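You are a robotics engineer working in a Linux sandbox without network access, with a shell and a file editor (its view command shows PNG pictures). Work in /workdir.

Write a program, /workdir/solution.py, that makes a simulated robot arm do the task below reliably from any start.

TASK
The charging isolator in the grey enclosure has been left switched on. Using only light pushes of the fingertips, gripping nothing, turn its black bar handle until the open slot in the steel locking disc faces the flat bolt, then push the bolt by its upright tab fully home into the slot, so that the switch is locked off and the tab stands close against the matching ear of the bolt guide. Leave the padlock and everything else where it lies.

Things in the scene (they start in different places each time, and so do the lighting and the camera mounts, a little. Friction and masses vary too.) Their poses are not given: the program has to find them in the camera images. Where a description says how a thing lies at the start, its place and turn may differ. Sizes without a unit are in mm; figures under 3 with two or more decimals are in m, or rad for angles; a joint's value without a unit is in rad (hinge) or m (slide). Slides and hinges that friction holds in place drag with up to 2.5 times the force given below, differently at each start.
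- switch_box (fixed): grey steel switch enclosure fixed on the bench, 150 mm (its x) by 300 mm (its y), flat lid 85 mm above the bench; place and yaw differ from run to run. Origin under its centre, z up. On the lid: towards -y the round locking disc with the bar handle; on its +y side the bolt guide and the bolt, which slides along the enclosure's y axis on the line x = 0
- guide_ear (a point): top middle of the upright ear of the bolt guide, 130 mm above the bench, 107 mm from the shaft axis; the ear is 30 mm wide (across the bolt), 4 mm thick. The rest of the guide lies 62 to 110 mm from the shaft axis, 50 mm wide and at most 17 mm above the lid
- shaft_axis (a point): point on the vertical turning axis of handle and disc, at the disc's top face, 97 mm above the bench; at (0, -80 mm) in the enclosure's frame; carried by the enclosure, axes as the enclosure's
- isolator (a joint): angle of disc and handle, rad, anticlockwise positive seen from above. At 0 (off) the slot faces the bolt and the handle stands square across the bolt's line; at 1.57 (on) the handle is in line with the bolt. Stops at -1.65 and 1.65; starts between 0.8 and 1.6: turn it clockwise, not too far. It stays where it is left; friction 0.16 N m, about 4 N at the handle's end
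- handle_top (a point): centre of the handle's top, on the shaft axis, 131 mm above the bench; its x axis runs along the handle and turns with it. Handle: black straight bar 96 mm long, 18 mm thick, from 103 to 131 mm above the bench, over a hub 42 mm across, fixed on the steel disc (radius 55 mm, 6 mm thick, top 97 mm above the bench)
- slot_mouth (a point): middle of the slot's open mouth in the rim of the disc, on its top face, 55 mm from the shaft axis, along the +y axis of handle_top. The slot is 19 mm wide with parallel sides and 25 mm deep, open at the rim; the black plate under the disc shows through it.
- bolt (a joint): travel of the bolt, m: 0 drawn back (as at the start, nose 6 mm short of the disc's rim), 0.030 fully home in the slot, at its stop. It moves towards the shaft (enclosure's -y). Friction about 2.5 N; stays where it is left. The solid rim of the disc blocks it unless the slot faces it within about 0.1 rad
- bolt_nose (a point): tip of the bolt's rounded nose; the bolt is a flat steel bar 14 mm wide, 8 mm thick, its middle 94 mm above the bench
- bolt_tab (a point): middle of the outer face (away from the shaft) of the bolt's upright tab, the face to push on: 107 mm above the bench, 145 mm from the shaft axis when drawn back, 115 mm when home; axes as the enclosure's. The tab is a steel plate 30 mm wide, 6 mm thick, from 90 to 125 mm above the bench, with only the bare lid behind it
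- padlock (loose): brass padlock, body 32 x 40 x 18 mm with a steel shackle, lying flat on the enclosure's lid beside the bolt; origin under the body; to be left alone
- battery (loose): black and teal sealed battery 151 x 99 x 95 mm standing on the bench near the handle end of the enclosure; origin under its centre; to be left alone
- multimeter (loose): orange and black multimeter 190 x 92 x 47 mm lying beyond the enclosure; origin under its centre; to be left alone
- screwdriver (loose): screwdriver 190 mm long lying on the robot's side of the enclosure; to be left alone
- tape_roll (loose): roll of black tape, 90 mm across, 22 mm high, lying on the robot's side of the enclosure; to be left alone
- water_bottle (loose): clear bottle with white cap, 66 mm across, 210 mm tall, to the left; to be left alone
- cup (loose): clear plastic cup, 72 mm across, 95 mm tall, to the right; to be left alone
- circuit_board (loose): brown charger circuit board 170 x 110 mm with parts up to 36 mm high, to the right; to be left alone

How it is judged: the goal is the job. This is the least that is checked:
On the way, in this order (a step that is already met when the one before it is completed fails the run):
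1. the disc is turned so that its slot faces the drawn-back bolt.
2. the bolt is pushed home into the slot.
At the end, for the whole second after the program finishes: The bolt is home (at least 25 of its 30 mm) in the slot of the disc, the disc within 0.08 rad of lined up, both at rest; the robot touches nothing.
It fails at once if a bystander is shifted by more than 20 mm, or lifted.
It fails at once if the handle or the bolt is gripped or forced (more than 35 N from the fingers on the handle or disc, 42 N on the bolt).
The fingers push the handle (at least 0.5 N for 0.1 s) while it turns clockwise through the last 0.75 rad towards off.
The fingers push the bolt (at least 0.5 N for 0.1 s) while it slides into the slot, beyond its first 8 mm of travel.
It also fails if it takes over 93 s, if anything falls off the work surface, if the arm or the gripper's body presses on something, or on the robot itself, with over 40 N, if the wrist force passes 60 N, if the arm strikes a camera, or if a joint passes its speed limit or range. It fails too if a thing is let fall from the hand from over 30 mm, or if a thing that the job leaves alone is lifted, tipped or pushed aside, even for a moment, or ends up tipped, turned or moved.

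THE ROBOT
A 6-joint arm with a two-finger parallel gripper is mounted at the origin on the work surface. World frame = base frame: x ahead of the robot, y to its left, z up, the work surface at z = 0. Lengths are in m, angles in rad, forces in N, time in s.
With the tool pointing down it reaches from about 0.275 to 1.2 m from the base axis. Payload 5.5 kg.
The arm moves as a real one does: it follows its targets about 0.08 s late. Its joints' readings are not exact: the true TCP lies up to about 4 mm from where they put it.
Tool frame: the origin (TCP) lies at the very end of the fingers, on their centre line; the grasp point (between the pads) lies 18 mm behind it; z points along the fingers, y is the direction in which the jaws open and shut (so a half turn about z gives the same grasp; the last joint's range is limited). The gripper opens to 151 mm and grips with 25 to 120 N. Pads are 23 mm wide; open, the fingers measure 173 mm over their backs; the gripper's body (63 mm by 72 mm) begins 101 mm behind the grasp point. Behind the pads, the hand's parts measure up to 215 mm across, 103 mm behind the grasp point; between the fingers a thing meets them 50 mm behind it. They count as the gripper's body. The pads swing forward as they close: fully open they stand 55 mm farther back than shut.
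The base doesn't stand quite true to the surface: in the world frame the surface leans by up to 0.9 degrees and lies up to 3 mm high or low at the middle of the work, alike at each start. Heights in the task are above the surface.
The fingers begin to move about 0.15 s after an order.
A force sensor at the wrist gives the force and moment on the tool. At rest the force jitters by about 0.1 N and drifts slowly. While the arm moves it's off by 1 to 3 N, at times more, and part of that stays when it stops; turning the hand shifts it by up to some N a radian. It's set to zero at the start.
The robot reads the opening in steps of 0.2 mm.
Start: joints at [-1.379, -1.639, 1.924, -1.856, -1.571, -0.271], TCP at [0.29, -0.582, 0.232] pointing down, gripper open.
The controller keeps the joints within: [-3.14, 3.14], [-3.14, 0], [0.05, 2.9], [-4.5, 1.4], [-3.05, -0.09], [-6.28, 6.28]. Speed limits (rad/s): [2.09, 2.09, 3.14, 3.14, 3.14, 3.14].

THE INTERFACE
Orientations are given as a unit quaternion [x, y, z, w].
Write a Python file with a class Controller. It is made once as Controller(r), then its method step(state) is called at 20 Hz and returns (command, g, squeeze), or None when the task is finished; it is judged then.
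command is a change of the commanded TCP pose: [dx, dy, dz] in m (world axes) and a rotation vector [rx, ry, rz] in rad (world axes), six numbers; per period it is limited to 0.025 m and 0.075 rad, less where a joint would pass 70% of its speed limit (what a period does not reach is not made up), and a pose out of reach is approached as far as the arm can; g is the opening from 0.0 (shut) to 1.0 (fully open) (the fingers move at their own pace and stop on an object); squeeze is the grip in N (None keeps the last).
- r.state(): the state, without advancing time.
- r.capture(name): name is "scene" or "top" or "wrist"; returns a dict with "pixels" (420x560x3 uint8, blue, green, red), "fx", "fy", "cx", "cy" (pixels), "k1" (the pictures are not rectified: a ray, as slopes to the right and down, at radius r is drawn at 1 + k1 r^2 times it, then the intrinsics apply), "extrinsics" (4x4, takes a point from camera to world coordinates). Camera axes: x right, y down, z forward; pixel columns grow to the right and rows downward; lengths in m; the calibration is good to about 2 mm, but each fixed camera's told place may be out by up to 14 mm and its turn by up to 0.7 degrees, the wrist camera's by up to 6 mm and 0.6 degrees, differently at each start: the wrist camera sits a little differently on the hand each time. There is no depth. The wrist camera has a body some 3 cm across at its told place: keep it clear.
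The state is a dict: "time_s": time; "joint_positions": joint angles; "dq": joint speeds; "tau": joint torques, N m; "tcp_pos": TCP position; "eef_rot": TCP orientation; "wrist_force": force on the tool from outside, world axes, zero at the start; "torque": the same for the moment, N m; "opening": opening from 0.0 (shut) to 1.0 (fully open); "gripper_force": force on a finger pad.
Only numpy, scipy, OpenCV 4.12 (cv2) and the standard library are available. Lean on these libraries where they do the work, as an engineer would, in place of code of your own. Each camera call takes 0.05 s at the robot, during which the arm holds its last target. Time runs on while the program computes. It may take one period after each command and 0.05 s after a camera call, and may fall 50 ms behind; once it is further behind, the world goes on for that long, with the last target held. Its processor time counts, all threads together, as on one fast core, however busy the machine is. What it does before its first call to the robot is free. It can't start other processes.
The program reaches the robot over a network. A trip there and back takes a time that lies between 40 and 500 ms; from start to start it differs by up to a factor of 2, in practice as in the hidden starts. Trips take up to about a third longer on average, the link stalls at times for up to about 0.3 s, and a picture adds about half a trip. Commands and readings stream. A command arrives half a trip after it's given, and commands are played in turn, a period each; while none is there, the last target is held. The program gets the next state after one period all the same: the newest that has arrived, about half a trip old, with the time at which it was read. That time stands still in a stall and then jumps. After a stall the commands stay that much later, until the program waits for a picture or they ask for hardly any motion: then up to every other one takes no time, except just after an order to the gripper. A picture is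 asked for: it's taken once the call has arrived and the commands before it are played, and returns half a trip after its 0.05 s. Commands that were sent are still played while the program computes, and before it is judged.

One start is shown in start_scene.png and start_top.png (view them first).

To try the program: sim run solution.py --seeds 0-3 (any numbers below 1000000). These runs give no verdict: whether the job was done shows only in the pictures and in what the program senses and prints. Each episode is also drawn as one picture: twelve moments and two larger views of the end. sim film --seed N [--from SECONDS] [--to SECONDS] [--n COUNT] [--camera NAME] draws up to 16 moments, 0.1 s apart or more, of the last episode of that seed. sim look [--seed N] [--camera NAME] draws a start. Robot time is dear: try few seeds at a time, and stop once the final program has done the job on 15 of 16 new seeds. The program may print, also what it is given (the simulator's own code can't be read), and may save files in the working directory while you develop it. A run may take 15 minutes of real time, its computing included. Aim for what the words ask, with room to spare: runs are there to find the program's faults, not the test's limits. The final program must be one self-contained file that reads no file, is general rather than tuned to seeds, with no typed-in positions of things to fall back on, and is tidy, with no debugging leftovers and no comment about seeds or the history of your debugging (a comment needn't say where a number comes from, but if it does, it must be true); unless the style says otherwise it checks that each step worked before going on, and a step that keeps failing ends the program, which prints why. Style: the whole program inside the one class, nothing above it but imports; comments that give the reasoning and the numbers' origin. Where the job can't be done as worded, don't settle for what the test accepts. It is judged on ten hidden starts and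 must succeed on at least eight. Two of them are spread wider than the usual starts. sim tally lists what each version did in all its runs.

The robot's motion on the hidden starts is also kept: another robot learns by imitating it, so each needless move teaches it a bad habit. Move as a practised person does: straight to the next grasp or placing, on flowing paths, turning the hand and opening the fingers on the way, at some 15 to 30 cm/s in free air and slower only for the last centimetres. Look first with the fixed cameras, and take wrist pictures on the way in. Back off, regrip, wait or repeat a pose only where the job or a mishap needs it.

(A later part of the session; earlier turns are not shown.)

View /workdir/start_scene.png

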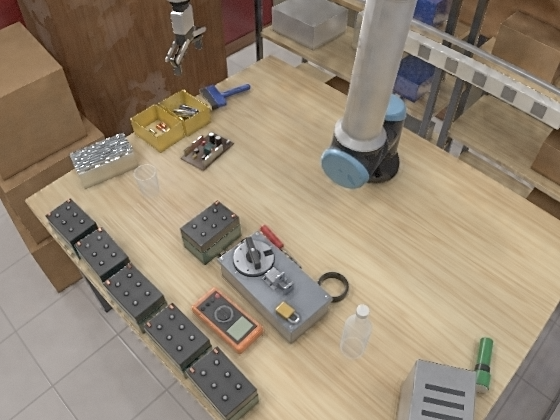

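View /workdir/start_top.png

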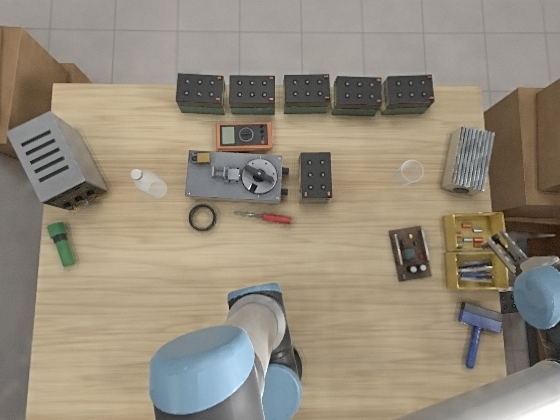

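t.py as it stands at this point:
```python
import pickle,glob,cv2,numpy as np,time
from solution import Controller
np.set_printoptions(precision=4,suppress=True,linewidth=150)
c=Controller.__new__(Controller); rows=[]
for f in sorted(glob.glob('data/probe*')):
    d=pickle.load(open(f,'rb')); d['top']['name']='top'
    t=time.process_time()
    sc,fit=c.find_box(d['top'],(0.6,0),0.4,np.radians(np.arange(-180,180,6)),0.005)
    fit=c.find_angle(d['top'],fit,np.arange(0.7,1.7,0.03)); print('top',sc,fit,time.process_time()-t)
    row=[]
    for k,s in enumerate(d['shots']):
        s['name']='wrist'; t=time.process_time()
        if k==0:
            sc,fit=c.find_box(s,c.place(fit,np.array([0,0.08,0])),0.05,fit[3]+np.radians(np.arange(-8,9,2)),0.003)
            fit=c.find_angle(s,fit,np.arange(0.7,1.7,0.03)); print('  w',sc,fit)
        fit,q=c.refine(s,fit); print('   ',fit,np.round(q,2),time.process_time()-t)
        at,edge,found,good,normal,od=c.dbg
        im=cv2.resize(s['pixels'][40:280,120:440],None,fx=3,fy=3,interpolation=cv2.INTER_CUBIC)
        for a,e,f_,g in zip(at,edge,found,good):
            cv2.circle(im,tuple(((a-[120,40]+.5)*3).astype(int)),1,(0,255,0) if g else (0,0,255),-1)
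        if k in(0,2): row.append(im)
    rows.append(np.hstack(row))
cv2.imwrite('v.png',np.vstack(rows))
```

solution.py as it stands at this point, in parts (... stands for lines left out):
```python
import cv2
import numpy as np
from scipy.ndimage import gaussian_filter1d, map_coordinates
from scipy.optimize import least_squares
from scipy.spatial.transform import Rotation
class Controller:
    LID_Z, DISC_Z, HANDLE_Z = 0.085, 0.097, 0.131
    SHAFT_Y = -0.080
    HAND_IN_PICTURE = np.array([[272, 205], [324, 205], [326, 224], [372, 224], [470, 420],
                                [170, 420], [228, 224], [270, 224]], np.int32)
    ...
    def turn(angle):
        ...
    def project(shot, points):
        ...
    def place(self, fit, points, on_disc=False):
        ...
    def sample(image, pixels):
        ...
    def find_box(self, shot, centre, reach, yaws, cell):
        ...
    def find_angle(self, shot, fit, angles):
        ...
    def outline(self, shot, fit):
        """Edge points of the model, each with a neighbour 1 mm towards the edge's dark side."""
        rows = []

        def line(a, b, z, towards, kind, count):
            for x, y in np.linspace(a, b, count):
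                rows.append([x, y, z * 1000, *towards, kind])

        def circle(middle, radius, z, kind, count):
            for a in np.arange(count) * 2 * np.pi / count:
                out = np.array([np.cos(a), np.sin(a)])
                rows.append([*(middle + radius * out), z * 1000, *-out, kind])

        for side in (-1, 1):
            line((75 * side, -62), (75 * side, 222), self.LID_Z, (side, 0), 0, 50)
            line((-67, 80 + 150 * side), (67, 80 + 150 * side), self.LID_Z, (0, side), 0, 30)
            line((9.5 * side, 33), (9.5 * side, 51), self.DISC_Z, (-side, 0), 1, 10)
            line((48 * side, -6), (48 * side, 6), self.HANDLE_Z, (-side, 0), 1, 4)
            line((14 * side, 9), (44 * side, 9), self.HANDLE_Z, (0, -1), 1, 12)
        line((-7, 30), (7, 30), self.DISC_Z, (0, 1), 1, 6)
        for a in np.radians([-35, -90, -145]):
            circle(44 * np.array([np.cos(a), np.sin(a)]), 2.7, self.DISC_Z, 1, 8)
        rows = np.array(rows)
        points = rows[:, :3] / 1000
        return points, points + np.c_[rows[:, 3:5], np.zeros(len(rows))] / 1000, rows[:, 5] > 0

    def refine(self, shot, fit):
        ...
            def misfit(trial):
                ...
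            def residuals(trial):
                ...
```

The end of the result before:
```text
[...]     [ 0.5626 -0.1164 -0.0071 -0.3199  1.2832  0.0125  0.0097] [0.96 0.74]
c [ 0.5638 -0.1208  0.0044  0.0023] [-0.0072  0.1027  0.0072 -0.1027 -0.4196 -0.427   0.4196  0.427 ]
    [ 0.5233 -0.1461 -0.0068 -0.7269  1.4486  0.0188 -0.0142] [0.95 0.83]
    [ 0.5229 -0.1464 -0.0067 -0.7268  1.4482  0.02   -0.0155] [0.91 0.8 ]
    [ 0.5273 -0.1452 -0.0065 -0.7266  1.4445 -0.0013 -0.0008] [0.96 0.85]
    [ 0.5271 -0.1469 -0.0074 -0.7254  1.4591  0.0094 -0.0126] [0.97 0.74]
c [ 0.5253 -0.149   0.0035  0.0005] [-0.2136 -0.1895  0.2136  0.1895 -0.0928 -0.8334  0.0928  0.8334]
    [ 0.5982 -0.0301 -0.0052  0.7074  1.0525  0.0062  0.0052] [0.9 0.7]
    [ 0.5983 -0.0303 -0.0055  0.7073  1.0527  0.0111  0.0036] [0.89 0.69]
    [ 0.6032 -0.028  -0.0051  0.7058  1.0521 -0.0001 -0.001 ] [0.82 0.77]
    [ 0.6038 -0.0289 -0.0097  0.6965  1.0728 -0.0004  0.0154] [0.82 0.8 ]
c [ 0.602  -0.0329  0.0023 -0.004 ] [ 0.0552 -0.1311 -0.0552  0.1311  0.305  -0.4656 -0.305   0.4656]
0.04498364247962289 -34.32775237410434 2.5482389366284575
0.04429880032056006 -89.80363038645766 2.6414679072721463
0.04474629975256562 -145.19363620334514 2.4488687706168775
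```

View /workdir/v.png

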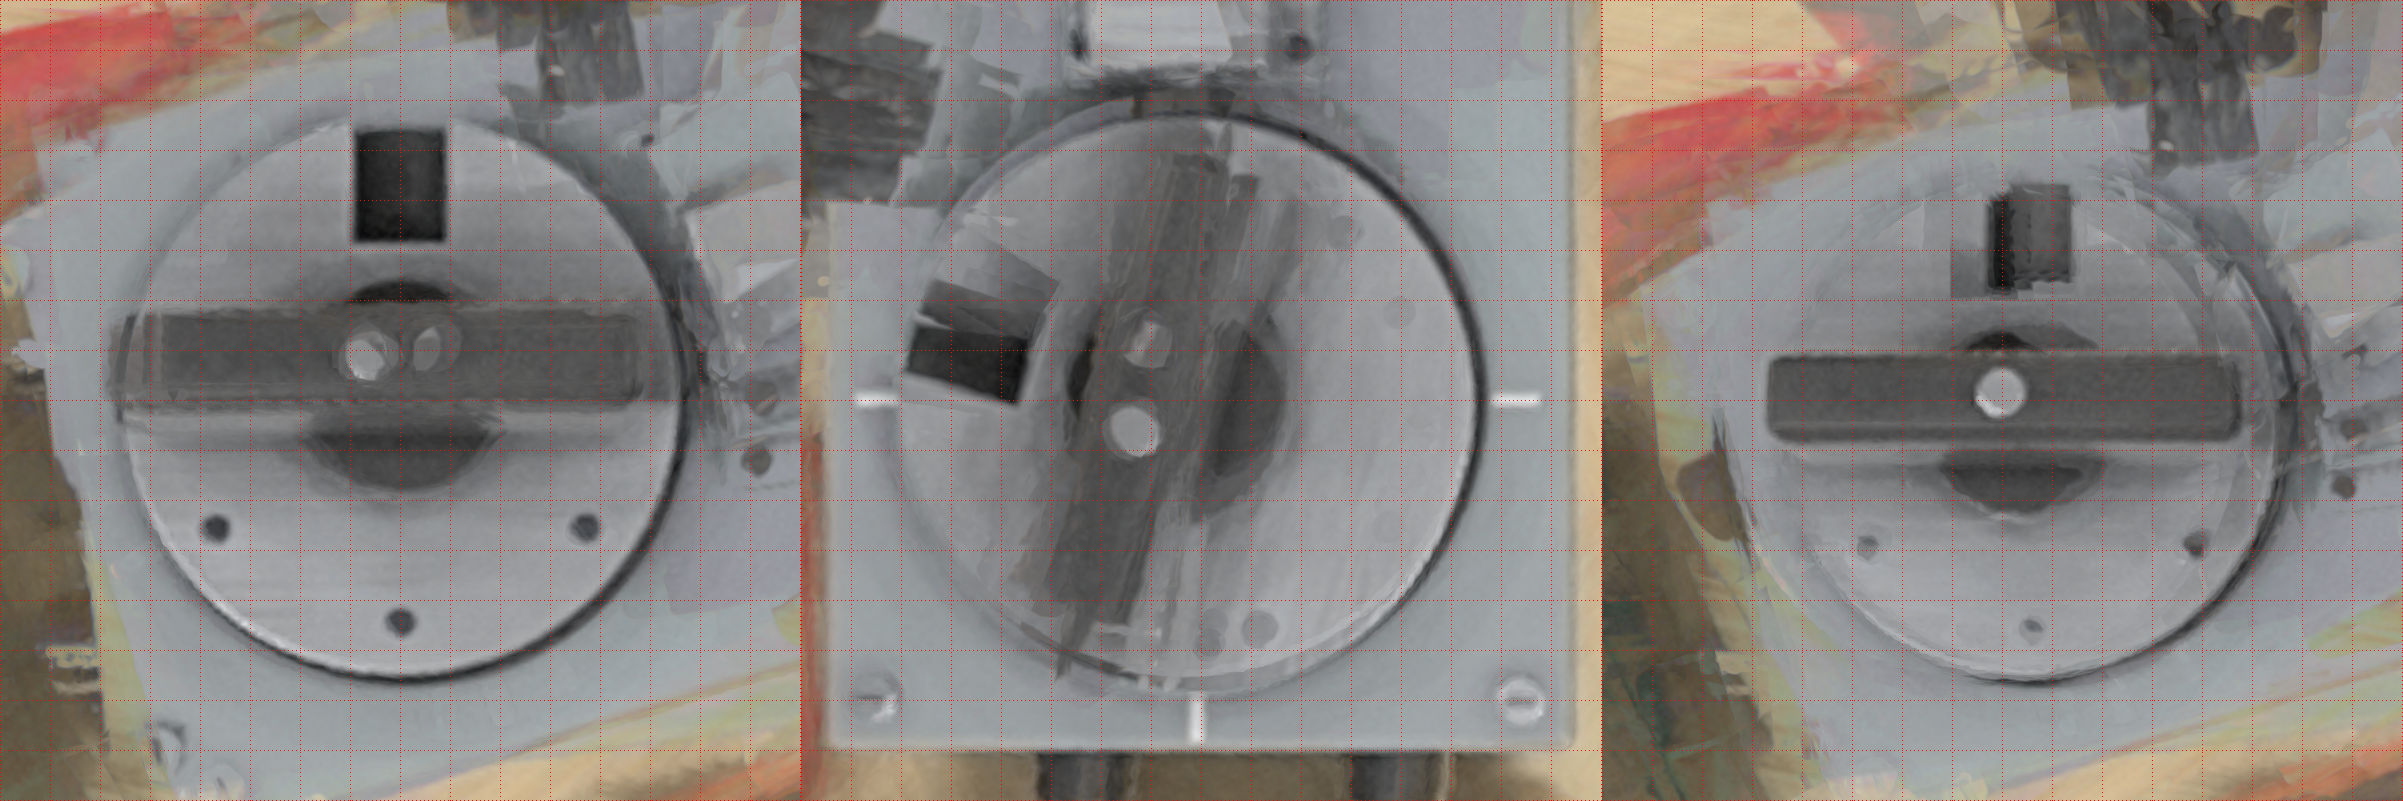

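```bash
cd /workdir; python3 - <<'E'
s=open('solution.py').read()
s=s.replace("circle(44 *","circle(45 *").replace("        line((-7, 30), (7, 30), self.DISC_Z, (0, 1), 1, 6)\n","")
s+='''
    # -------------------------------------------------------------------- motion
    def __init__(self, r):
        self.robot = r
        self.state = r.state()
        forward = Rotation.from_quat(self.state["eef_rot"]).apply([1, 0, 0])
        self.pose = np.r_[self.state["tcp_pos"], np.arctan2(forward[1], forward[0])]
        self.sightings = []
        self.log = []; self.shots = []; self.tag = ''
        self.script = self.job()

    def step(self, state):
        self.state = state
        self.log.append((state, self.pose.copy(), self.tag))
        target = next(self.script, None)
        if target is None:
            import pickle, time
            pickle.dump(dict(log=self.log, shots=self.shots), open('data/run_%d.pkl' % int(time.time() * 1000), 'wb'))
            return None
        change, self.pose = target - self.pose, target
        return np.r_[change[:3], 0.0, 0.0, change[3]], 0.0, 25.0

    def follow(self, legs, blend=0.4):
        poses, times = [self.pose], [0.0]
        for pose, speed in legs:
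            change = pose - poses[-1]
            times.append(times[-1] + max(np.linalg.norm(change[:3]) / speed, abs(change[3]) / 1.0, 1e-3))
            poses.append(pose)
        window = np.hanning(int(blend / 0.05) + 2)[1:-1]
        pad = len(window) - 1
        ticks = np.arange(1 - pad, np.ceil(times[-1] / 0.05) + pad + 1) * 0.05
        return np.array([np.convolve(np.interp(ticks, times, column), window / window.sum(), "valid")
                         for column in np.transpose(poses)]).T

    def hand(self, point, yaw):
        return np.r_[self.box[:2] + (self.turn(self.box[3]) @ point)[:2], point[2] + self.box[2] / 2, self.box[3] + yaw]

    def at_handle(self, angle, gap=0.0, z=0.114):
        yaw = angle - np.pi / 2 - 0.3
        corner = self.turn(angle) @ [0.040, 0.009 + gap, z]
        return self.hand(corner - self.turn(yaw) @ [0.0115, 0.010, 0], yaw)

    def at_bolt(self, travel, z=0.105):
        return self.hand(np.array([0, 0.145 + 0.0115 - travel, z]), -np.pi / 2)

    def capture(self, name):
        shot = dict(self.robot.capture(name), name=name)
        self.shots.append(dict(shot, pose=self.pose.copy()))
        return shot

    def look(self, angles, first=False):
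        shot = self.capture("wrist")
        fit = self.box.copy()
        if first:
            _, fit = self.find_box(shot, self.place(fit, np.array([0, 0.08, 0])), 0.05, fit[3] + np.radians(np.arange(-8, 9, 2)), 0.003)
        else:
            fit[:2] -= self.turn(self.pose[3])[:2, :2] @ self.mount
        fit = self.find_angle(shot, fit, angles)
        fit, quality = self.refine(shot, fit)
        self.shots[-1]['fit'] = fit
        self.sightings.append((self.pose[3], fit))
        rows = [np.c_[np.eye(2), -self.turn(yaw)[:2, :2]] for yaw, _ in self.sightings] + [np.eye(4)[2:] * 0.15]
        seen = [f[:2] for _, f in self.sightings] + [np.zeros(2)]
        solution = np.linalg.lstsq(np.vstack(rows), np.concatenate(seen), rcond=None)[0]
        self.mount = solution[2:]
        self.box = np.r_[solution[:2], fit[2:]]
        print('look', round(self.state['time_s'],2), np.round(fit, 4), np.round(quality, 2), 'mount', np.round(self.mount * 1000, 1))
        return fit[4]

    def job(self):
        shot = self.capture("top")
        score, fit = self.find_box(shot, (0.6, 0), 0.4, np.radians(np.arange(-180, 180, 6)), 0.005)
        self.box = self.find_angle(shot, fit, np.arange(0.7, 1.7, 0.03))
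        self.tag = 'fly'
        yield from self.follow([(self.at_handle(self.box[4], 0.018, 0.175), 0.28)], 0.7)
        angle = self.look(np.arange(0.7, 1.7, 0.03), True)
        self.tag = 'turn'
        legs = [(self.at_handle(angle, 0.014, 0.14), 0.12), (self.at_handle(angle, 0.013), 0.08), (self.at_handle(angle), 0.04)]
        legs += [(self.at_handle(a), 0.04) for a in np.linspace(angle, 0.22, 12)[1:]]
        yield from self.follow(legs)
        angle = self.look(np.arange(-0.2, 0.7, 0.03))
        self.tag = 'fin'
        start = self.pose.copy()
        legs = [(np.r_[self.box[:2] + self.turn(a)[:2, :2] @ (start[:2] - self.box[:2]), start[2], start[3] + a], 0.02) for a in np.linspace(0, -angle, 6)[1:]]
        print('offset', (start - self.at_handle(angle))[:2] @ self.turn(self.box[3] + angle)[:2, :2] * 1000)
        yield from self.follow(legs)
        angle = self.look(np.arange(-0.3, 0.3, 0.03))
        self.tag = 'over'
        legs = [(self.at_handle(0, 0.012, 0.125), 0.1), (self.at_bolt(0.075, 0.152), 0.16), (self.at_bolt(-0.004, 0.152), 0.18), (self.at_bolt(-0.013, 0.135), 0.12),
                (self.at_bolt(-0.012), 0.08), (self.at_bolt(0.025), 0.025)]
        yield from self.follow(legs)
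        self.tag = 'creep'
        for travel in np.arange(0.025, 0.035, 0.00005):
            yield self.at_bolt(travel)
            if self.state['wrist_force'] @ self.turn(self.box[3])[:, 1] > 13:
                break
        self.tag = 'hold'
        for _ in range(10):
            yield self.pose
        self.capture('wrist')
        self.tag = 'back'
        yield from self.follow([(self.at_bolt(0.02, 0.11), 0.06), (self.at_bolt(0.015, 0.17), 0.15)])
        self.capture('wrist')
        self.shots[-1]['box'] = self.box
'''
open('solution.py','w').write(s)
E
sim run solution.py --seeds 0-1
cat > lg.py <<'E'
import pickle,glob,sys,numpy as np,cv2
np.set_printoptions(precision=2,suppress=True,linewidth=150)
f=sorted(glob.glob('data/run*'))[int(sys.argv[1])]; d=pickle.load(open(f,'rb'))
b=d['shots'][-1]['box']; c,s=np.cos(b[3]),np.sin(b[3]); R=np.array([[c,-s,0],[s,c,0],[0,0,1]]); o=np.r_[b[:2],0]
for i,(st,p,tag) in enumerate(d['log']):
    if tag in sys.argv[3:] and i%int(sys.argv[2])==0: print(tag,'%.2f'%st['time_s'],(p[:3]-o)@R*1000,(st['tcp_pos']-o)@R*1000,st['wrist_force']@R)
E
python3 lg.py -2 2 turn fin over creep hold back
```

```text
seed 0: ran (22.08 s)
  peaks (forces smoothed over 0.04 s; joint_speed as a share of its limit): {'wrist_N': 17.84, 'joint_speed': 0.31}
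  printed:
    look 2.92 [ 0.5233 -0.146  -0.007  -0.727   1.4491  0.0194 -0.0163] [0.96 0.88] mount [0. 0.]
    look 6.08 [ 0.5265 -0.145  -0.0069 -0.7274  0.2694 -0.0042 -0.0206] [0.92 0.94] mount [2.4 1.3]
    offset [-1.61932308 -1.22440987]
    look 7.53 [ 0.5274 -0.1454 -0.0074 -0.7263 -0.0048 -0.0153 -0.0172] [0.86 0.94] mount [2.5 1.3]
seed 1: ran (22.27 s)
  peaks (forces smoothed over 0.04 s; joint_speed as a share of its limit): {'wrist_N': 21.86, 'joint_speed': 0.33}
  printed:
    look 3.31 [ 0.6003 -0.0283 -0.0055  0.7068  1.0479  0.0109  0.0046] [0.96 0.83] mount [-0. -0.]
    look 6.2 [ 6.035e-01 -2.870e-02 -5.300e-03  7.053e-01  3.227e-01  1.190e-02
      7.000e-04] [0.77 0.93] mount [ 1.6 -3.6]
    offset [ 4.84924414 -0.64769996]
    look 7.92 [ 0.6047 -0.0296 -0.0049  0.7037  0.0031  0.0293 -0.0157] [0.7  0.93] mount [ 1.7 -3.8]
seed 0 drawn, picture: /workdir/pics/film_6_0.png
seed 1 drawn, picture: /workdir/pics/film_6_1.png
2 run
turn 4.03 [-10.59  69.31 174.86] [-10.59  69.37 175.  ] [ 0.72  0.5  -0.48]
turn 4.10 [-10.76  68.28 172.68] [-10.57  69.38 175.01] [ 0.74  0.84 -0.7 ]
turn 4.20 [-11.26  65.18 166.1 ] [-10.57  69.38 175.01] [ 0.85  0.73 -0.53]
turn 4.30 [-12.03  60.44 156.05] [-10.58  69.39 175.  ] [ 0.75  0.96 -0.48]
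turn 4.43 [-12.78  55.7  145.44] [-10.62  69.21 174.83] [ 0.82  0.67 -0.15]
turn 4.54 [-13.17  52.56 135.74] [-10.64  68.95 174.12] [0.79 0.8  0.25]
turn 4.64 [-13.12  51.43 127.18] [-10.77  67.2  171.01] [1.03 0.25 1.33]
turn 4.75 [-12.73  51.13 119.5 ] [-11.4   63.21 162.46] [1.39 0.47 1.14]
turn 4.82 [-11.5   50.43 113.91] [-11.99  60.07 155.59] [0.96 0.39 0.01]
turn 4.87 [ -8.97  48.98 111.56] [-12.4   57.72 150.24] [1.12 0.04 0.04]
turn 4.97 [ -5.62  47.1  111.23] [-13.03  53.88 140.01] [-0.05 -0.64 -0.04]
turn 5.03 [ -2.04  45.54 111.23] [-13.18  52.49 134.56] [ 0.61 -0.19  0.01]
turn 5.23 [  1.75  44.75 111.23] [-12.5   51.09 118.16] [ 1.48  1.13 -0.55]
turn 5.33 [  5.69  44.39 111.23] [-11.05  50.28 113.26] [ 0.31  0.89 -0.62]
turn 5.45 [  9.64  43.81 111.23] [ -7.77  48.39 111.31] [ 0.34  0.21 -0.24]
turn 5.55 [ 13.5   42.85 111.23] [ -4.28  46.52 111.19] [ 1.02 -0.08  0.19]
turn 5.62 [ 17.26  41.52 111.23] [ -1.85  45.56 111.21] [ 0.55  0.87 -0.13]
turn 5.72 [ 20.87  39.83 111.23] [  1.7   45.05 111.1 ] [-3.73  5.25  3.93]
turn 5.84 [ 24.29  37.79 111.23] [  6.68  44.57 111.13] [-2.55  5.35  5.11]
turn 5.94 [ 27.26  35.67 111.23] [ 10.65  43.92 111.12] [-2.55  6.04  4.89]
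turn 6.04 [ 29.1   34.21 111.23] [ 14.57  42.86 111.19] [-1.63  5.63  5.54]
turn 6.14 [ 29.67  33.73 111.23] [ 18.33  41.49 111.16] [-0.46  7.    4.73]
fin 6.89 [ 29.73  33.68 111.23] [ 29.98  34.28 111.17] [3.04 6.98 3.32]
fin 6.99 [ 30.02  33.4  111.23] [ 29.98  34.29 111.15] [3.3  7.09 3.11]
fin 7.10 [ 30.9   32.56 111.23] [ 30.    34.29 111.16] [3.25 6.92 3.06]
fin 7.20 [ 32.21  31.25 111.23] [ 29.96  34.28 111.15] [2.94 6.73 3.01]
fin 7.30 [ 33.56  29.78 111.23] [ 30.    34.29 111.13] [2.73 7.04 2.95]
fin 7.38 [ 34.85  28.25 111.23] [ 30.16  34.13 111.15] [2.58 7.3  3.44]
fin 7.47 [ 36.07  26.67 111.23] [ 30.82  33.54 111.13] [2.78 7.56 3.66]
fin 7.60 [ 37.21  25.05 111.23] [ 32.37  32.07 111.16] [3.6  7.45 2.78]
fin 7.67 [ 38.14  23.63 111.23] [ 33.41  30.97 111.16] [3.55 6.55 2.95]
fin 7.78 [ 38.66  22.81 111.23] [ 34.76  29.45 111.17] [4.11 6.9  3.4 ]
fin 7.87 [ 38.79  22.6  111.23] [ 35.95  28.   111.2 ] [4.33 7.17 2.45]
over 8.52 [ 38.76  22.68 111.32] [ 39.26  23.12 111.22] [4.73 6.17 2.05]
over 8.62 [ 38.19  24.11 112.62] [ 39.26  23.11 111.2 ] [4.9  5.69 1.92]
over 8.72 [ 36.22  28.6  116.57] [ 39.26  23.12 111.23] [5.05 6.07 1.86]
over 8.83 [ 31.9   36.55 122.68] [ 39.28  23.12 111.23] [4.84 6.2  2.09]
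over 8.91 [ 25.06  46.89 129.38] [ 39.24  23.11 111.22] [4.82 5.94 1.59]
over 9.01 [ 16.78  58.41 136.16] [ 38.84  23.44 111.42] [ 0.73  1.01 -1.25]
over 9.12 [  8.66  70.42 142.65] [ 37.6   25.45 113.65] [-0.03 -0.68 -0.28]
over 9.22 [  2.76  84.07 147.35] [ 34.57  31.62 118.77] [ 1.6  -0.95 -0.13]
over 9.32 [  0.33 100.28 149.29] [ 29.31  40.48 125.22] [ 0.4  -0.07  0.2 ]
over 9.41 [ -0.   118.03 149.55] [ 23.2   49.39 130.88] [ 0.75  0.36 -0.92]
over 9.54 [ -0.   135.9  149.45] [ 12.28  65.01 139.84] [0.44 0.35 0.32]
over 9.63 [  0.   151.76 147.61] [  5.83  76.64 145.1 ] [-0.8  -0.08  0.35]
over 9.72 [  0.   162.54 141.79] [  1.8   90.19 148.26] [-0.25 -1.21  0.34]
over 9.84 [  0.   167.57 133.06] [  0.21 109.97 149.58] [ 0.11 -0.58  0.87]
over 9.94 [  0.   169.   124.36] [  0.05 125.78 149.64] [ 0.01 -1.11 -0.68]
over 10.03 [  0.   168.95 116.27] [  0.1  139.55 149.24] [ 0.56 -0.26  0.5 ]
over 10.11 [  0.   168.51 108.92] [  0.11 150.85 147.48] [0.43 0.64 1.36]
over 10.21 [  0.   167.33 104.18] [  0.14 161.7  141.93] [0.34 0.35 1.1 ]
over 10.33 [ -0.   165.26 102.65] [  0.07 167.84 131.24] [ 0.5   0.1  -0.14]
over 10.39 [  0.   162.79 102.55] [  0.05 168.74 126.12] [ 0.38  0.29 -0.05]
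over 10.47 [  0.   160.29 102.55] [  0.01 169.07 119.18] [ 0.89 -0.18 -0.06]
over 10.62 [ -0.   157.79 102.55] [ -0.08 168.49 108.74] [ 1.   -0.32 -0.81]
over 10.72 [  0.   155.29 102.55] [ -0.12 167.31 104.22] [ 0.04  0.19 -0.25]
over 10.82 [  0.   152.79 102.55] [ -0.1  165.22 102.65] [ 0.6   0.49 -0.19]
over 10.92 [  0.   150.29 102.55] [ -0.04 162.69 102.51] [ 0.86  0.15 -0.01]
over 11.01 [  0.   147.79 102.55] [ -0.   160.37 102.55] [ 0.35  0.15 -0.16]
over 11.11 [  0.   145.29 102.55] [ -0.   157.87 102.55] [ 0.54  0.34 -0.06]
over 11.23 [ -0.   142.79 102.55] [  0.   155.37 102.49] [-0.33  3.8   2.86]
over 11.32 [  0.   140.29 102.55] [ -0.   153.47 102.5 ] [0.25 4.03 2.63]
over 11.42 [ -0.   137.79 102.55] [  0.   151.25 102.5 ] [0.2  3.66 2.43]
over 11.55 [  0.   135.3  102.55] [  0.01 147.94 102.51] [0.05 3.61 3.04]
over 11.62 [ -0.   133.13 102.55] [  0.01 146.05 102.51] [-0.26  3.66  2.3 ]
over 11.72 [  0.   131.87 102.55] [  0.   143.56 102.5 ] [-0.44  3.55  2.57]
over 11.83 [  0.   131.52 102.55] [  0.02 140.84 102.5 ] [-0.37  3.65  3.  ]
creep 11.93 [  0.   131.5  102.55] [  0.01 138.56 102.51] [-0.03  3.51  2.87]
creep 12.03 [  0.   131.4  102.55] [  0.01 136.08 102.5 ] [0.06 3.07 2.6 ]
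creep 12.11 [  0.   131.3  102.55] [  0.   134.16 102.52] [-0.19  3.42  2.38]
creep 12.20 [ -0.   131.2  102.55] [  0.02 132.63 102.53] [0.21 3.61 2.45]
creep 12.30 [ -0.   131.1  102.55] [  0.   131.86 102.53] [0.17 3.66 2.91]
creep 12.38 [  0.   131.   102.55] [  0.01 131.76 102.52] [-0.13  3.56  2.62]
creep 12.47 [ -0.   130.9  102.55] [  0.01 131.68 102.51] [-0.14  3.66  2.89]
creep 12.64 [  0.   130.8  102.55] [ -0.   131.49 102.51] [-0.18  3.83  2.99]
creep 12.74 [ -0.   130.7  102.55] [ -0.   131.35 102.52] [-0.27  3.72  3.14]
creep 12.84 [  0.   130.6  102.55] [  0.   131.27 102.52] [0.08 3.83 2.85]
creep 12.94 [ -0.   130.5  102.55] [  0.01 131.22 102.49] [-0.02  3.74  2.94]
creep 12.95 [  0.   130.4  102.55] [  0.   131.19 102.51] [-0.05  4.    3.32]
creep 13.03 [ -0.   130.3  102.55] [ -0.   131.12 102.5 ] [-0.15  3.93  3.04]
creep 13.22 [  0.   130.2  102.55] [  0.01 130.88 102.53] [-0.2   3.76  2.82]
creep 13.30 [ -0.   130.1  102.55] [  0.01 130.83 102.53] [-0.03  3.97  3.14]
creep 13.44 [ -0.   130.   102.55] [  0.   130.71 102.51] [-0.21  3.7   2.91]
creep 13.54 [  0.   129.9  102.55] [ -0.   130.62 102.5 ] [0.06 3.76 3.05]
creep 13.61 [ -0.   129.8  102.55] [  0.02 130.58 102.51] [0.14 3.59 2.96]
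creep 13.72 [  0.   129.7  102.55] [  0.01 130.49 102.49] [-0.34  3.84  2.85]
creep 13.82 [ -0.   129.6  102.55] [  0.01 130.35 102.5 ] [0.17 3.65 2.69]
creep 13.95 [  0.   129.5  102.55] [  0.02 130.14 102.52] [0.02 3.86 2.79]
creep 14.01 [ -0.   129.4  102.55] [  0.01 130.13 102.5 ] [0.15 3.78 2.64]
creep 14.08 [  0.   129.3  102.55] [  0.   130.02 102.52] [0.25 3.87 2.86]
creep 14.23 [ -0.   129.2  102.55] [ -0.  129.9 102.5] [0.24 3.74 2.8 ]
creep 14.31 [  0.   129.1  102.55] [  0.02 129.81 102.53] [0.29 3.83 2.85]
creep 14.41 [ -0.   129.   102.55] [  0.01 129.7  102.52] [0.05 4.   2.54]
creep 14.51 [  0.   128.9  102.55] [ -0.   129.62 102.51] [0.25 4.02 2.55]
creep 14.62 [  0.   128.8  102.55] [  0.01 129.52 102.5 ] [0.06 4.01 2.52]
creep 14.72 [ -0.   128.7  102.55] [  0.   129.38 102.53] [-0.01  3.86  2.69]
creep 14.83 [  0.   128.6  102.55] [  0.01 129.3  102.5 ] [0.16 3.9  2.67]
creep 14.94 [ -0.   128.5  102.55] [  0.   129.19 102.5 ] [0.04 4.1  2.57]
creep 15.04 [  0.   128.4  102.55] [  0.   129.1  102.49] [0.15 3.81 2.69]
creep 15.12 [ -0.   128.3  102.55] [ -0.01 129.03 102.5 ] [-0.1   3.85  2.81]
creep 15.22 [  0.   128.2  102.55] [  0.01 128.92 102.51] [0.04 3.84 2.59]
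creep 15.32 [ -0.   128.1  102.55] [  0.02 128.81 102.53] [0.04 3.75 2.51]
creep 15.43 [  0.   128.   102.55] [  0.01 128.76 102.51] [0.   3.72 2.81]
creep 15.53 [ -0.   127.9  102.55] [  0.02 128.67 102.5 ] [0.01 3.8  2.43]
creep 15.64 [ -0.   127.8  102.55] [  0.   128.55 102.48] [-0.21  3.82  2.44]
creep 15.69 [ -0.   127.7  102.55] [ -0.   128.46 102.5 ] [0.02 3.67 2.38]
creep 15.79 [ -0.   127.6  102.55] [  0.01 128.35 102.52] [-0.07  3.73  2.43]
creep 15.91 [ -0.   127.5  102.55] [ -0.01 128.2  102.51] [-0.03  4.13  2.32]
creep 16.04 [ -0.   127.4  102.55] [  0.01 128.12 102.5 ] [-0.38  4.07  2.29]
creep 16.14 [  0.   127.3  102.55] [ -0.01 128.01 102.49] [-0.39  3.93  2.28]
creep 16.24 [ -0.   127.2  102.55] [  0.01 127.88 102.52] [-0.42  4.08  2.72]
creep 16.34 [  0.   127.1  102.55] [ -0.   127.78 102.5 ] [-0.36  3.84  2.48]
creep 16.44 [ -0.   127.   102.55] [  0.02 127.68 102.52] [-0.32  3.87  2.42]
creep 16.54 [  0.   126.9  102.55] [  0.   127.59 102.5 ] [-0.52  3.97  2.69]
creep 16.64 [ -0.   126.8  102.55] [ -0.   127.46 102.51] [-0.1   3.77  2.57]
creep 16.73 [  0.   126.7  102.55] [  0.01 127.42 102.5 ] [-0.39  3.87  2.75]
creep 16.83 [  0.   126.6  102.55] [  0.   127.31 102.51] [-0.44  3.93  2.31]
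creep 16.91 [  0.   126.5  102.55] [ -0.01 127.25 102.52] [-0.47  3.93  2.45]
creep 17.01 [ -0.   126.4  102.55] [  0.02 127.13 102.53] [-0.49  3.95  2.57]
creep 17.12 [  0.   126.3  102.55] [  0.01 127.08 102.5 ] [-0.33  4.21  2.79]
creep 17.24 [  0.   126.2  102.55] [  0.   126.93 102.49] [-0.21  4.74  2.9 ]
creep 17.34 [ -0.   126.1  102.55] [  0.01 126.91 102.49] [-0.62  5.86  3.7 ]
creep 17.44 [  0.   126.   102.55] [ -0.01 126.89 102.45] [-0.65  6.85  4.86]
creep 17.52 [ -0.   125.9  102.55] [  0.02 126.86 102.48] [-0.63  7.13  4.98]
creep 17.62 [  0.   125.8  102.55] [  0.01 126.84 102.46] [-0.88  8.65  6.01]
creep 17.63 [ -0.   125.7  102.55] [  0.02 126.83 102.47] [-0.76  8.7   6.04]
creep 17.73 [  0.   125.6  102.55] [  0.04 126.79 102.46] [-1.   10.18  7.28]
creep 17.93 [ -0.   125.5  102.55] [  0.03 126.76 102.42] [-1.33 12.35  8.86]
creep 18.02 [  0.   125.4  102.55] [  0.02 126.74 102.4 ] [-1.29 13.43  9.64]
hold 18.14 [  0.   125.4  102.55] [  0.03 126.72 102.39] [-1.68 14.59 10.49]
hold 18.25 [  0.   125.4  102.55] [  0.05 126.71 102.37] [-1.7  15.66 11.67]
hold 18.35 [  0.   125.4  102.55] [  0.06 126.69 102.37] [-1.78 16.77 12.4 ]
hold 18.43 [  0.   125.4  102.55] [  0.06 126.66 102.36] [-2.09 17.9  13.16]
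hold 18.53 [  0.   125.4  102.55] [  0.04 126.66 102.35] [-2.   18.   13.39]
back 19.20 [  0.   125.79 102.73] [  0.06 126.67 102.35] [-2.13 17.94 13.26]
back 19.32 [ -0.   127.94 103.7 ] [  0.04 126.66 102.35] [-2.2  17.91 13.08]
back 19.43 [  0.   132.02 106.52] [  0.06 126.66 102.36] [-2.08 17.9  13.23]
back 19.48 [ -0.   135.81 113.71] [  0.05 126.66 102.36] [-1.9  18.02 13.11]
back 19.57 [  0.   137.95 126.01] [  0.05 126.67 102.35] [-1.91 17.52 12.89]
back 19.68 [ -0.   139.27 140.75] [  0.04 126.89 102.54] [-0.64  8.85  4.6 ]
back 19.85 [  0.   140.43 154.7 ] [ -0.07 130.57 105.32] [ 0.18 -0.38 -1.02]
back 19.96 [ -0.   141.21 164.03] [ -0.17 134.98 111.38] [ 0.49  0.65 -0.91]
back 20.05 [ -0.   141.48 167.28] [ -0.18 137.42 121.15] [-0.19  0.83 -1.06]
back 20.15 [ -0.   141.5  167.55] [ -0.05 138.88 135.23] [0.01 0.55 0.21]
```

View /workdir/pics/film_6_1.png

```bash
cd /workdir; python3 lg.py -1 3 turn fin over hold | cut -c1-100;  python3 lg.py -1 3 creep | tail -15
cat > t.py <<'E'
import pickle,glob,cv2,numpy as np,sys
rows=[]
for f in sorted(glob.glob('data/run*'))[-2:]:
    d=pickle.load(open(f,'rb')); rows.append(np.hstack([cv2.resize(s['pixels'][20:270,190:420],None,fx=2,fy=2,interpolation=cv2.INTER_CUBIC) for s in d['shots'][1:]]))
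cv2.imwrite('v.png',np.vstack(rows))
E
python3 t.py
```

View /workdir/v.png

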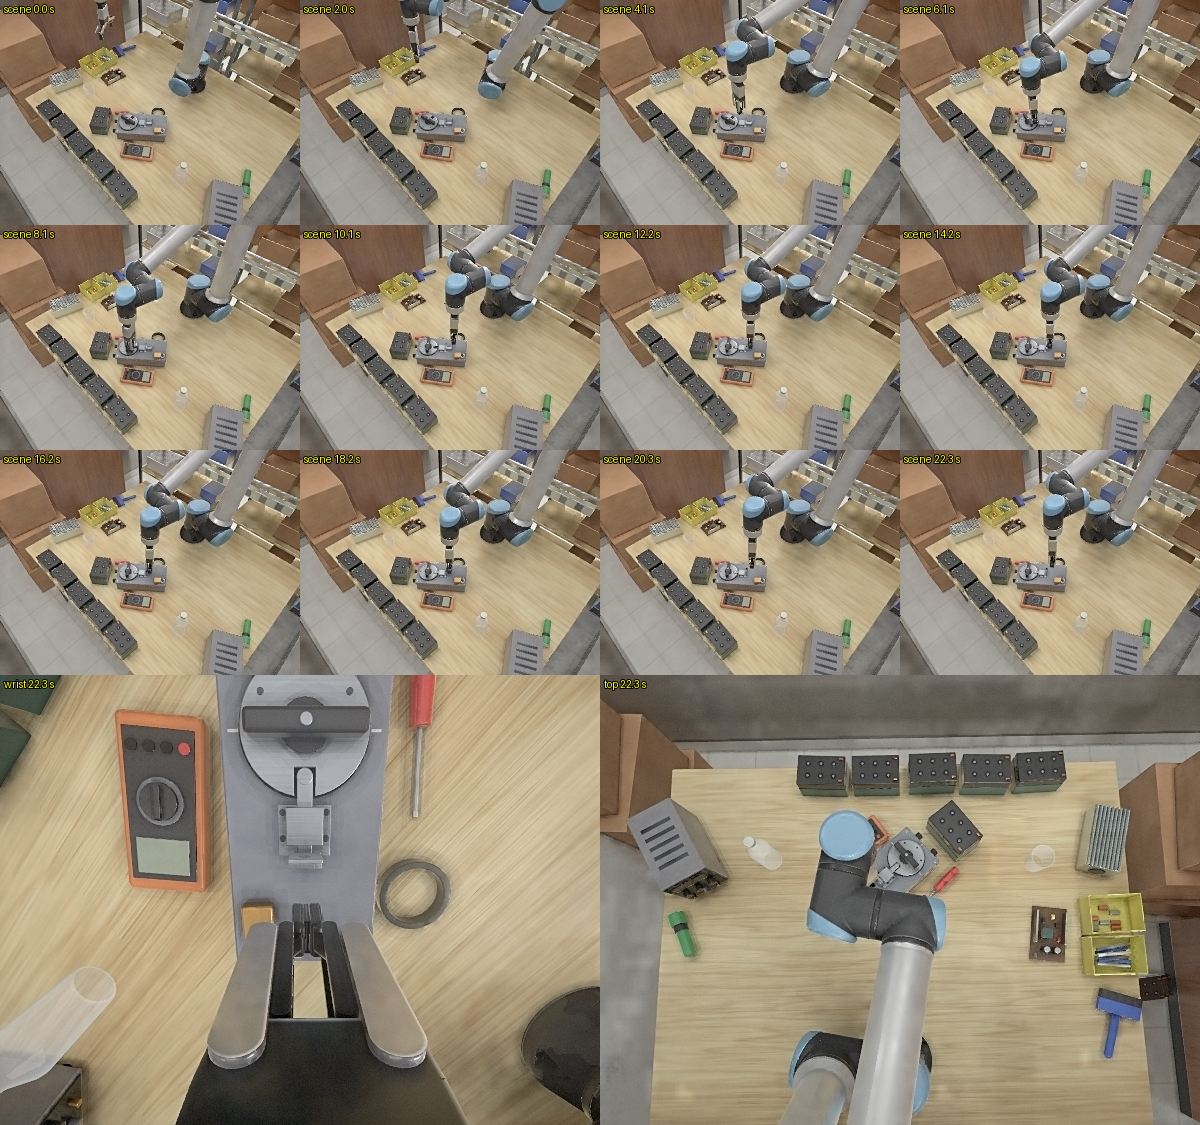

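```text
turn 3.57 [-31.64  47.11 174.17] [-31.54  47.32 175.  ] [-0.23 -0.23  0.16]
turn 3.74 [-32.51  44.97 165.47] [-31.54  47.32 175.  ] [-0.27 -0.42  0.13]
turn 3.83 [-34.11  41.   149.02] [-31.51  47.28 174.95] [-0.18 -0.36  0.34]
turn 4.03 [-35.03  38.3  133.64] [-31.57  46.82 173.01] [-0.66  0.19  1.37]
turn 4.14 [-34.77  37.78 121.15] [-32.15  45.19 166.38] [ 0.48 -0.4   0.45]
turn 4.32 [-32.79  37.54 112.48] [-34.14  40.73 147.64] [-0.45 -0.02 -0.49]
turn 4.47 [-27.75  36.93 110.5 ] [-34.96  38.27 132.55] [-0.41  0.23 -0.59]
turn 4.56 [-21.89  36.82 110.48] [-34.93  37.84 124.67] [-0.42  0.78 -0.75]
turn 4.77 [-16.21  38.25 110.48] [-32.49  37.44 112.25] [-0.43 -0.65 -0.77]
turn 4.88 [-10.43  39.76 110.48] [-28.94  37.03 110.55] [-0.15 -0.35 -0.58]
turn 5.01 [ -4.5   40.44 110.48] [-23.66  36.75 110.44] [ 0.18 -0.19 -0.33]
turn 5.22 [  1.47  40.24 110.48] [-15.81  38.81 110.4 ] [-5.55  3.91  4.55]
turn 5.38 [  7.35  39.17 110.48] [ -9.97  40.43 110.44] [-5.9   7.73  3.5 ]
turn 5.48 [ 13.    37.25 110.48] [ -5.63  41.14 110.51] [-4.09  9.45  1.99]
turn 5.68 [ 18.32  34.53 110.48] [  2.42  41.02 110.52] [-1.57 12.06  0.27]
turn 5.80 [ 22.88  31.36 110.48] [  7.05  40.15 110.53] [-0.19 11.98 -1.08]
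turn 5.97 [ 25.    29.66 110.48] [ 13.32  38.07 110.6 ] [ 2.19 12.17 -0.8 ]
fin 6.68 [ 25.19  29.5  110.48] [ 25.58  30.3  110.76] [ 5.75  9.32 -3.52]
fin 6.78 [ 25.85  28.89 110.48] [ 25.6   30.3  110.77] [ 5.66  9.19 -3.4 ]
fin 6.99 [ 27.69  27.09 110.48] [ 25.58  30.27 110.73] [ 5.59  9.66 -3.38]
fin 7.12 [ 29.69  24.86 110.48] [ 25.94  29.99 110.75] [ 5.44  9.9  -3.58]
fin 7.29 [ 31.36  22.73 110.48] [ 27.43  28.59 110.78] [ 5.99  9.27 -4.24]
fin 7.43 [ 32.06  21.78 110.48] [ 29.22  26.73 110.78] [ 6.32  8.64 -3.58]
over 8.18 [ 32.12  21.81 110.56] [ 32.69  22.34 110.8 ] [ 7.79  7.93 -4.23]
over 8.32 [ 32.51  25.32 113.41] [ 32.69  22.36 110.8 ] [ 7.71  7.96 -4.25]
over 8.47 [ 30.49  36.62 121.68] [ 32.66  22.47 110.87] [ 6.67  6.81 -3.48]
over 8.62 [ 20.74  52.92 131.71] [ 32.29  23.84 112.11] [ 1.69 -1.61 -1.02]
over 8.71 [  8.44  70.78 141.56] [ 32.23  28.27 115.6 ] [ 1.8  -1.32  0.09]
over 8.90 [  1.08  92.35 147.43] [ 28.34  40.65 124.17] [ 2.33 -1.43 -0.73]
over 9.07 [  0.   118.56 148.29] [ 15.49  60.38 136.01] [ 1.27 -1.01  0.4 ]
over 9.21 [  0.   144.79 147.63] [  5.7   77.17 143.94] [ 0.54 -1.84 -0.6 ]
over 9.34 [ -0.   162.79 140.31] [  0.9   97.61 147.83] [0.84 0.23 0.1 ]
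over 9.49 [  0.   168.62 127.08] [  0.09 124.   148.41] [ 0.25 -0.45  0.19]
over 9.61 [  0.   168.95 114.78] [  0.17 144.01 147.57] [2.18 0.62 1.46]
over 9.82 [  0.   168.   104.74] [  0.15 166.18 134.94] [1.3  1.24 0.15]
over 9.96 [  0.   165.19 101.38] [ -0.06 168.88 123.45] [ 0.69 -0.45 -0.4 ]
over 10.12 [  0.   161.46 101.29] [  0.03 168.72 111.26] [ 1.43  0.69 -0.64]
over 10.27 [  0.   157.71 101.29] [ -0.14 167.16 103.08] [ 0.85 -0.32 -1.01]
over 10.42 [  0.   153.96 101.29] [ -0.13 163.98 101.2 ] [0.73 0.06 0.14]
over 10.57 [  0.   150.21 101.29] [  0.02 160.09 101.3 ] [ 0.82 -0.17  0.17]
over 10.72 [  0.   146.46 101.29] [  0.02 156.36 101.3 ] [0.98 6.15 0.08]
over 10.85 [ -0.   142.71 101.29] [ -0.04 153.63 101.35] [ 1.05  5.01 -1.95]
over 11.00 [  0.   138.96 101.29] [ -0.04 149.89 101.34] [ 1.54  5.51 -2.98]
over 11.18 [  0.   135.23 101.29] [ -0.05 145.78 101.3 ] [ 1.02  4.82 -3.2 ]
over 11.30 [ -0.   132.33 101.29] [ -0.06 142.96 101.27] [ 1.26  4.66 -3.03]
over 11.42 [  0.   131.52 101.29] [ -0.09 140.07 101.24] [ 1.78  4.73 -3.88]
hold 18.22 [  0.   124.95 101.29] [ -0.19 126.27 101.24] [ 2.54 13.95 -7.29]
hold 18.35 [  0.   124.95 101.29] [ -0.18 126.25 101.26] [ 2.6  15.07 -7.75]
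hold 18.47 [  0.   124.95 101.29] [ -0.15 126.22 101.28] [ 2.76 15.84 -8.06]
creep 15.97 [ -0.   127.1  101.29] [ -0.16 127.77 101.13] [ 1.84  5.14 -4.61]
creep 16.12 [ -0.   126.95 101.29] [ -0.14 127.65 101.15] [ 1.79  5.1  -4.59]
creep 16.22 [ -0.   126.8  101.29] [ -0.14 127.59 101.16] [ 1.77  5.02 -4.44]
creep 16.40 [  0.   126.65 101.29] [ -0.16 127.39 101.16] [ 1.65  4.75 -4.54]
creep 16.57 [  0.   126.5  101.29] [ -0.13 127.24 101.17] [ 1.77  5.36 -4.51]
creep 16.72 [ -0.   126.35 101.29] [ -0.15 127.04 101.15] [ 1.48  5.26 -4.45]
creep 16.82 [ -0.   126.2  101.29] [ -0.15 126.95 101.15] [ 1.82  5.14 -4.64]
creep 17.02 [ -0.   126.05 101.29] [ -0.15 126.75 101.13] [ 1.84  4.93 -4.6 ]
creep 17.18 [  0.   125.9  101.29] [ -0.16 126.62 101.17] [ 1.81  5.17 -4.64]
creep 17.27 [  0.   125.75 101.29] [ -0.16 126.54 101.16] [ 1.81  5.82 -4.84]
creep 17.47 [  0.   125.6  101.29] [ -0.16 126.49 101.18] [ 2.23  7.01 -5.24]
creep 17.62 [ -0.   125.45 101.29] [ -0.15 126.42 101.18] [ 2.15  8.35 -5.83]
creep 17.74 [ -0.   125.3  101.29] [ -0.15 126.4  101.19] [ 2.06  9.25 -6.04]
creep 17.92 [ -0.   125.15 101.29] [ -0.16 126.36 101.22] [ 2.12 11.   -6.4 ]
creep 18.06 [ -0.   125.   101.29] [ -0.18 126.31 101.23] [ 2.5  12.62 -7.13]
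```

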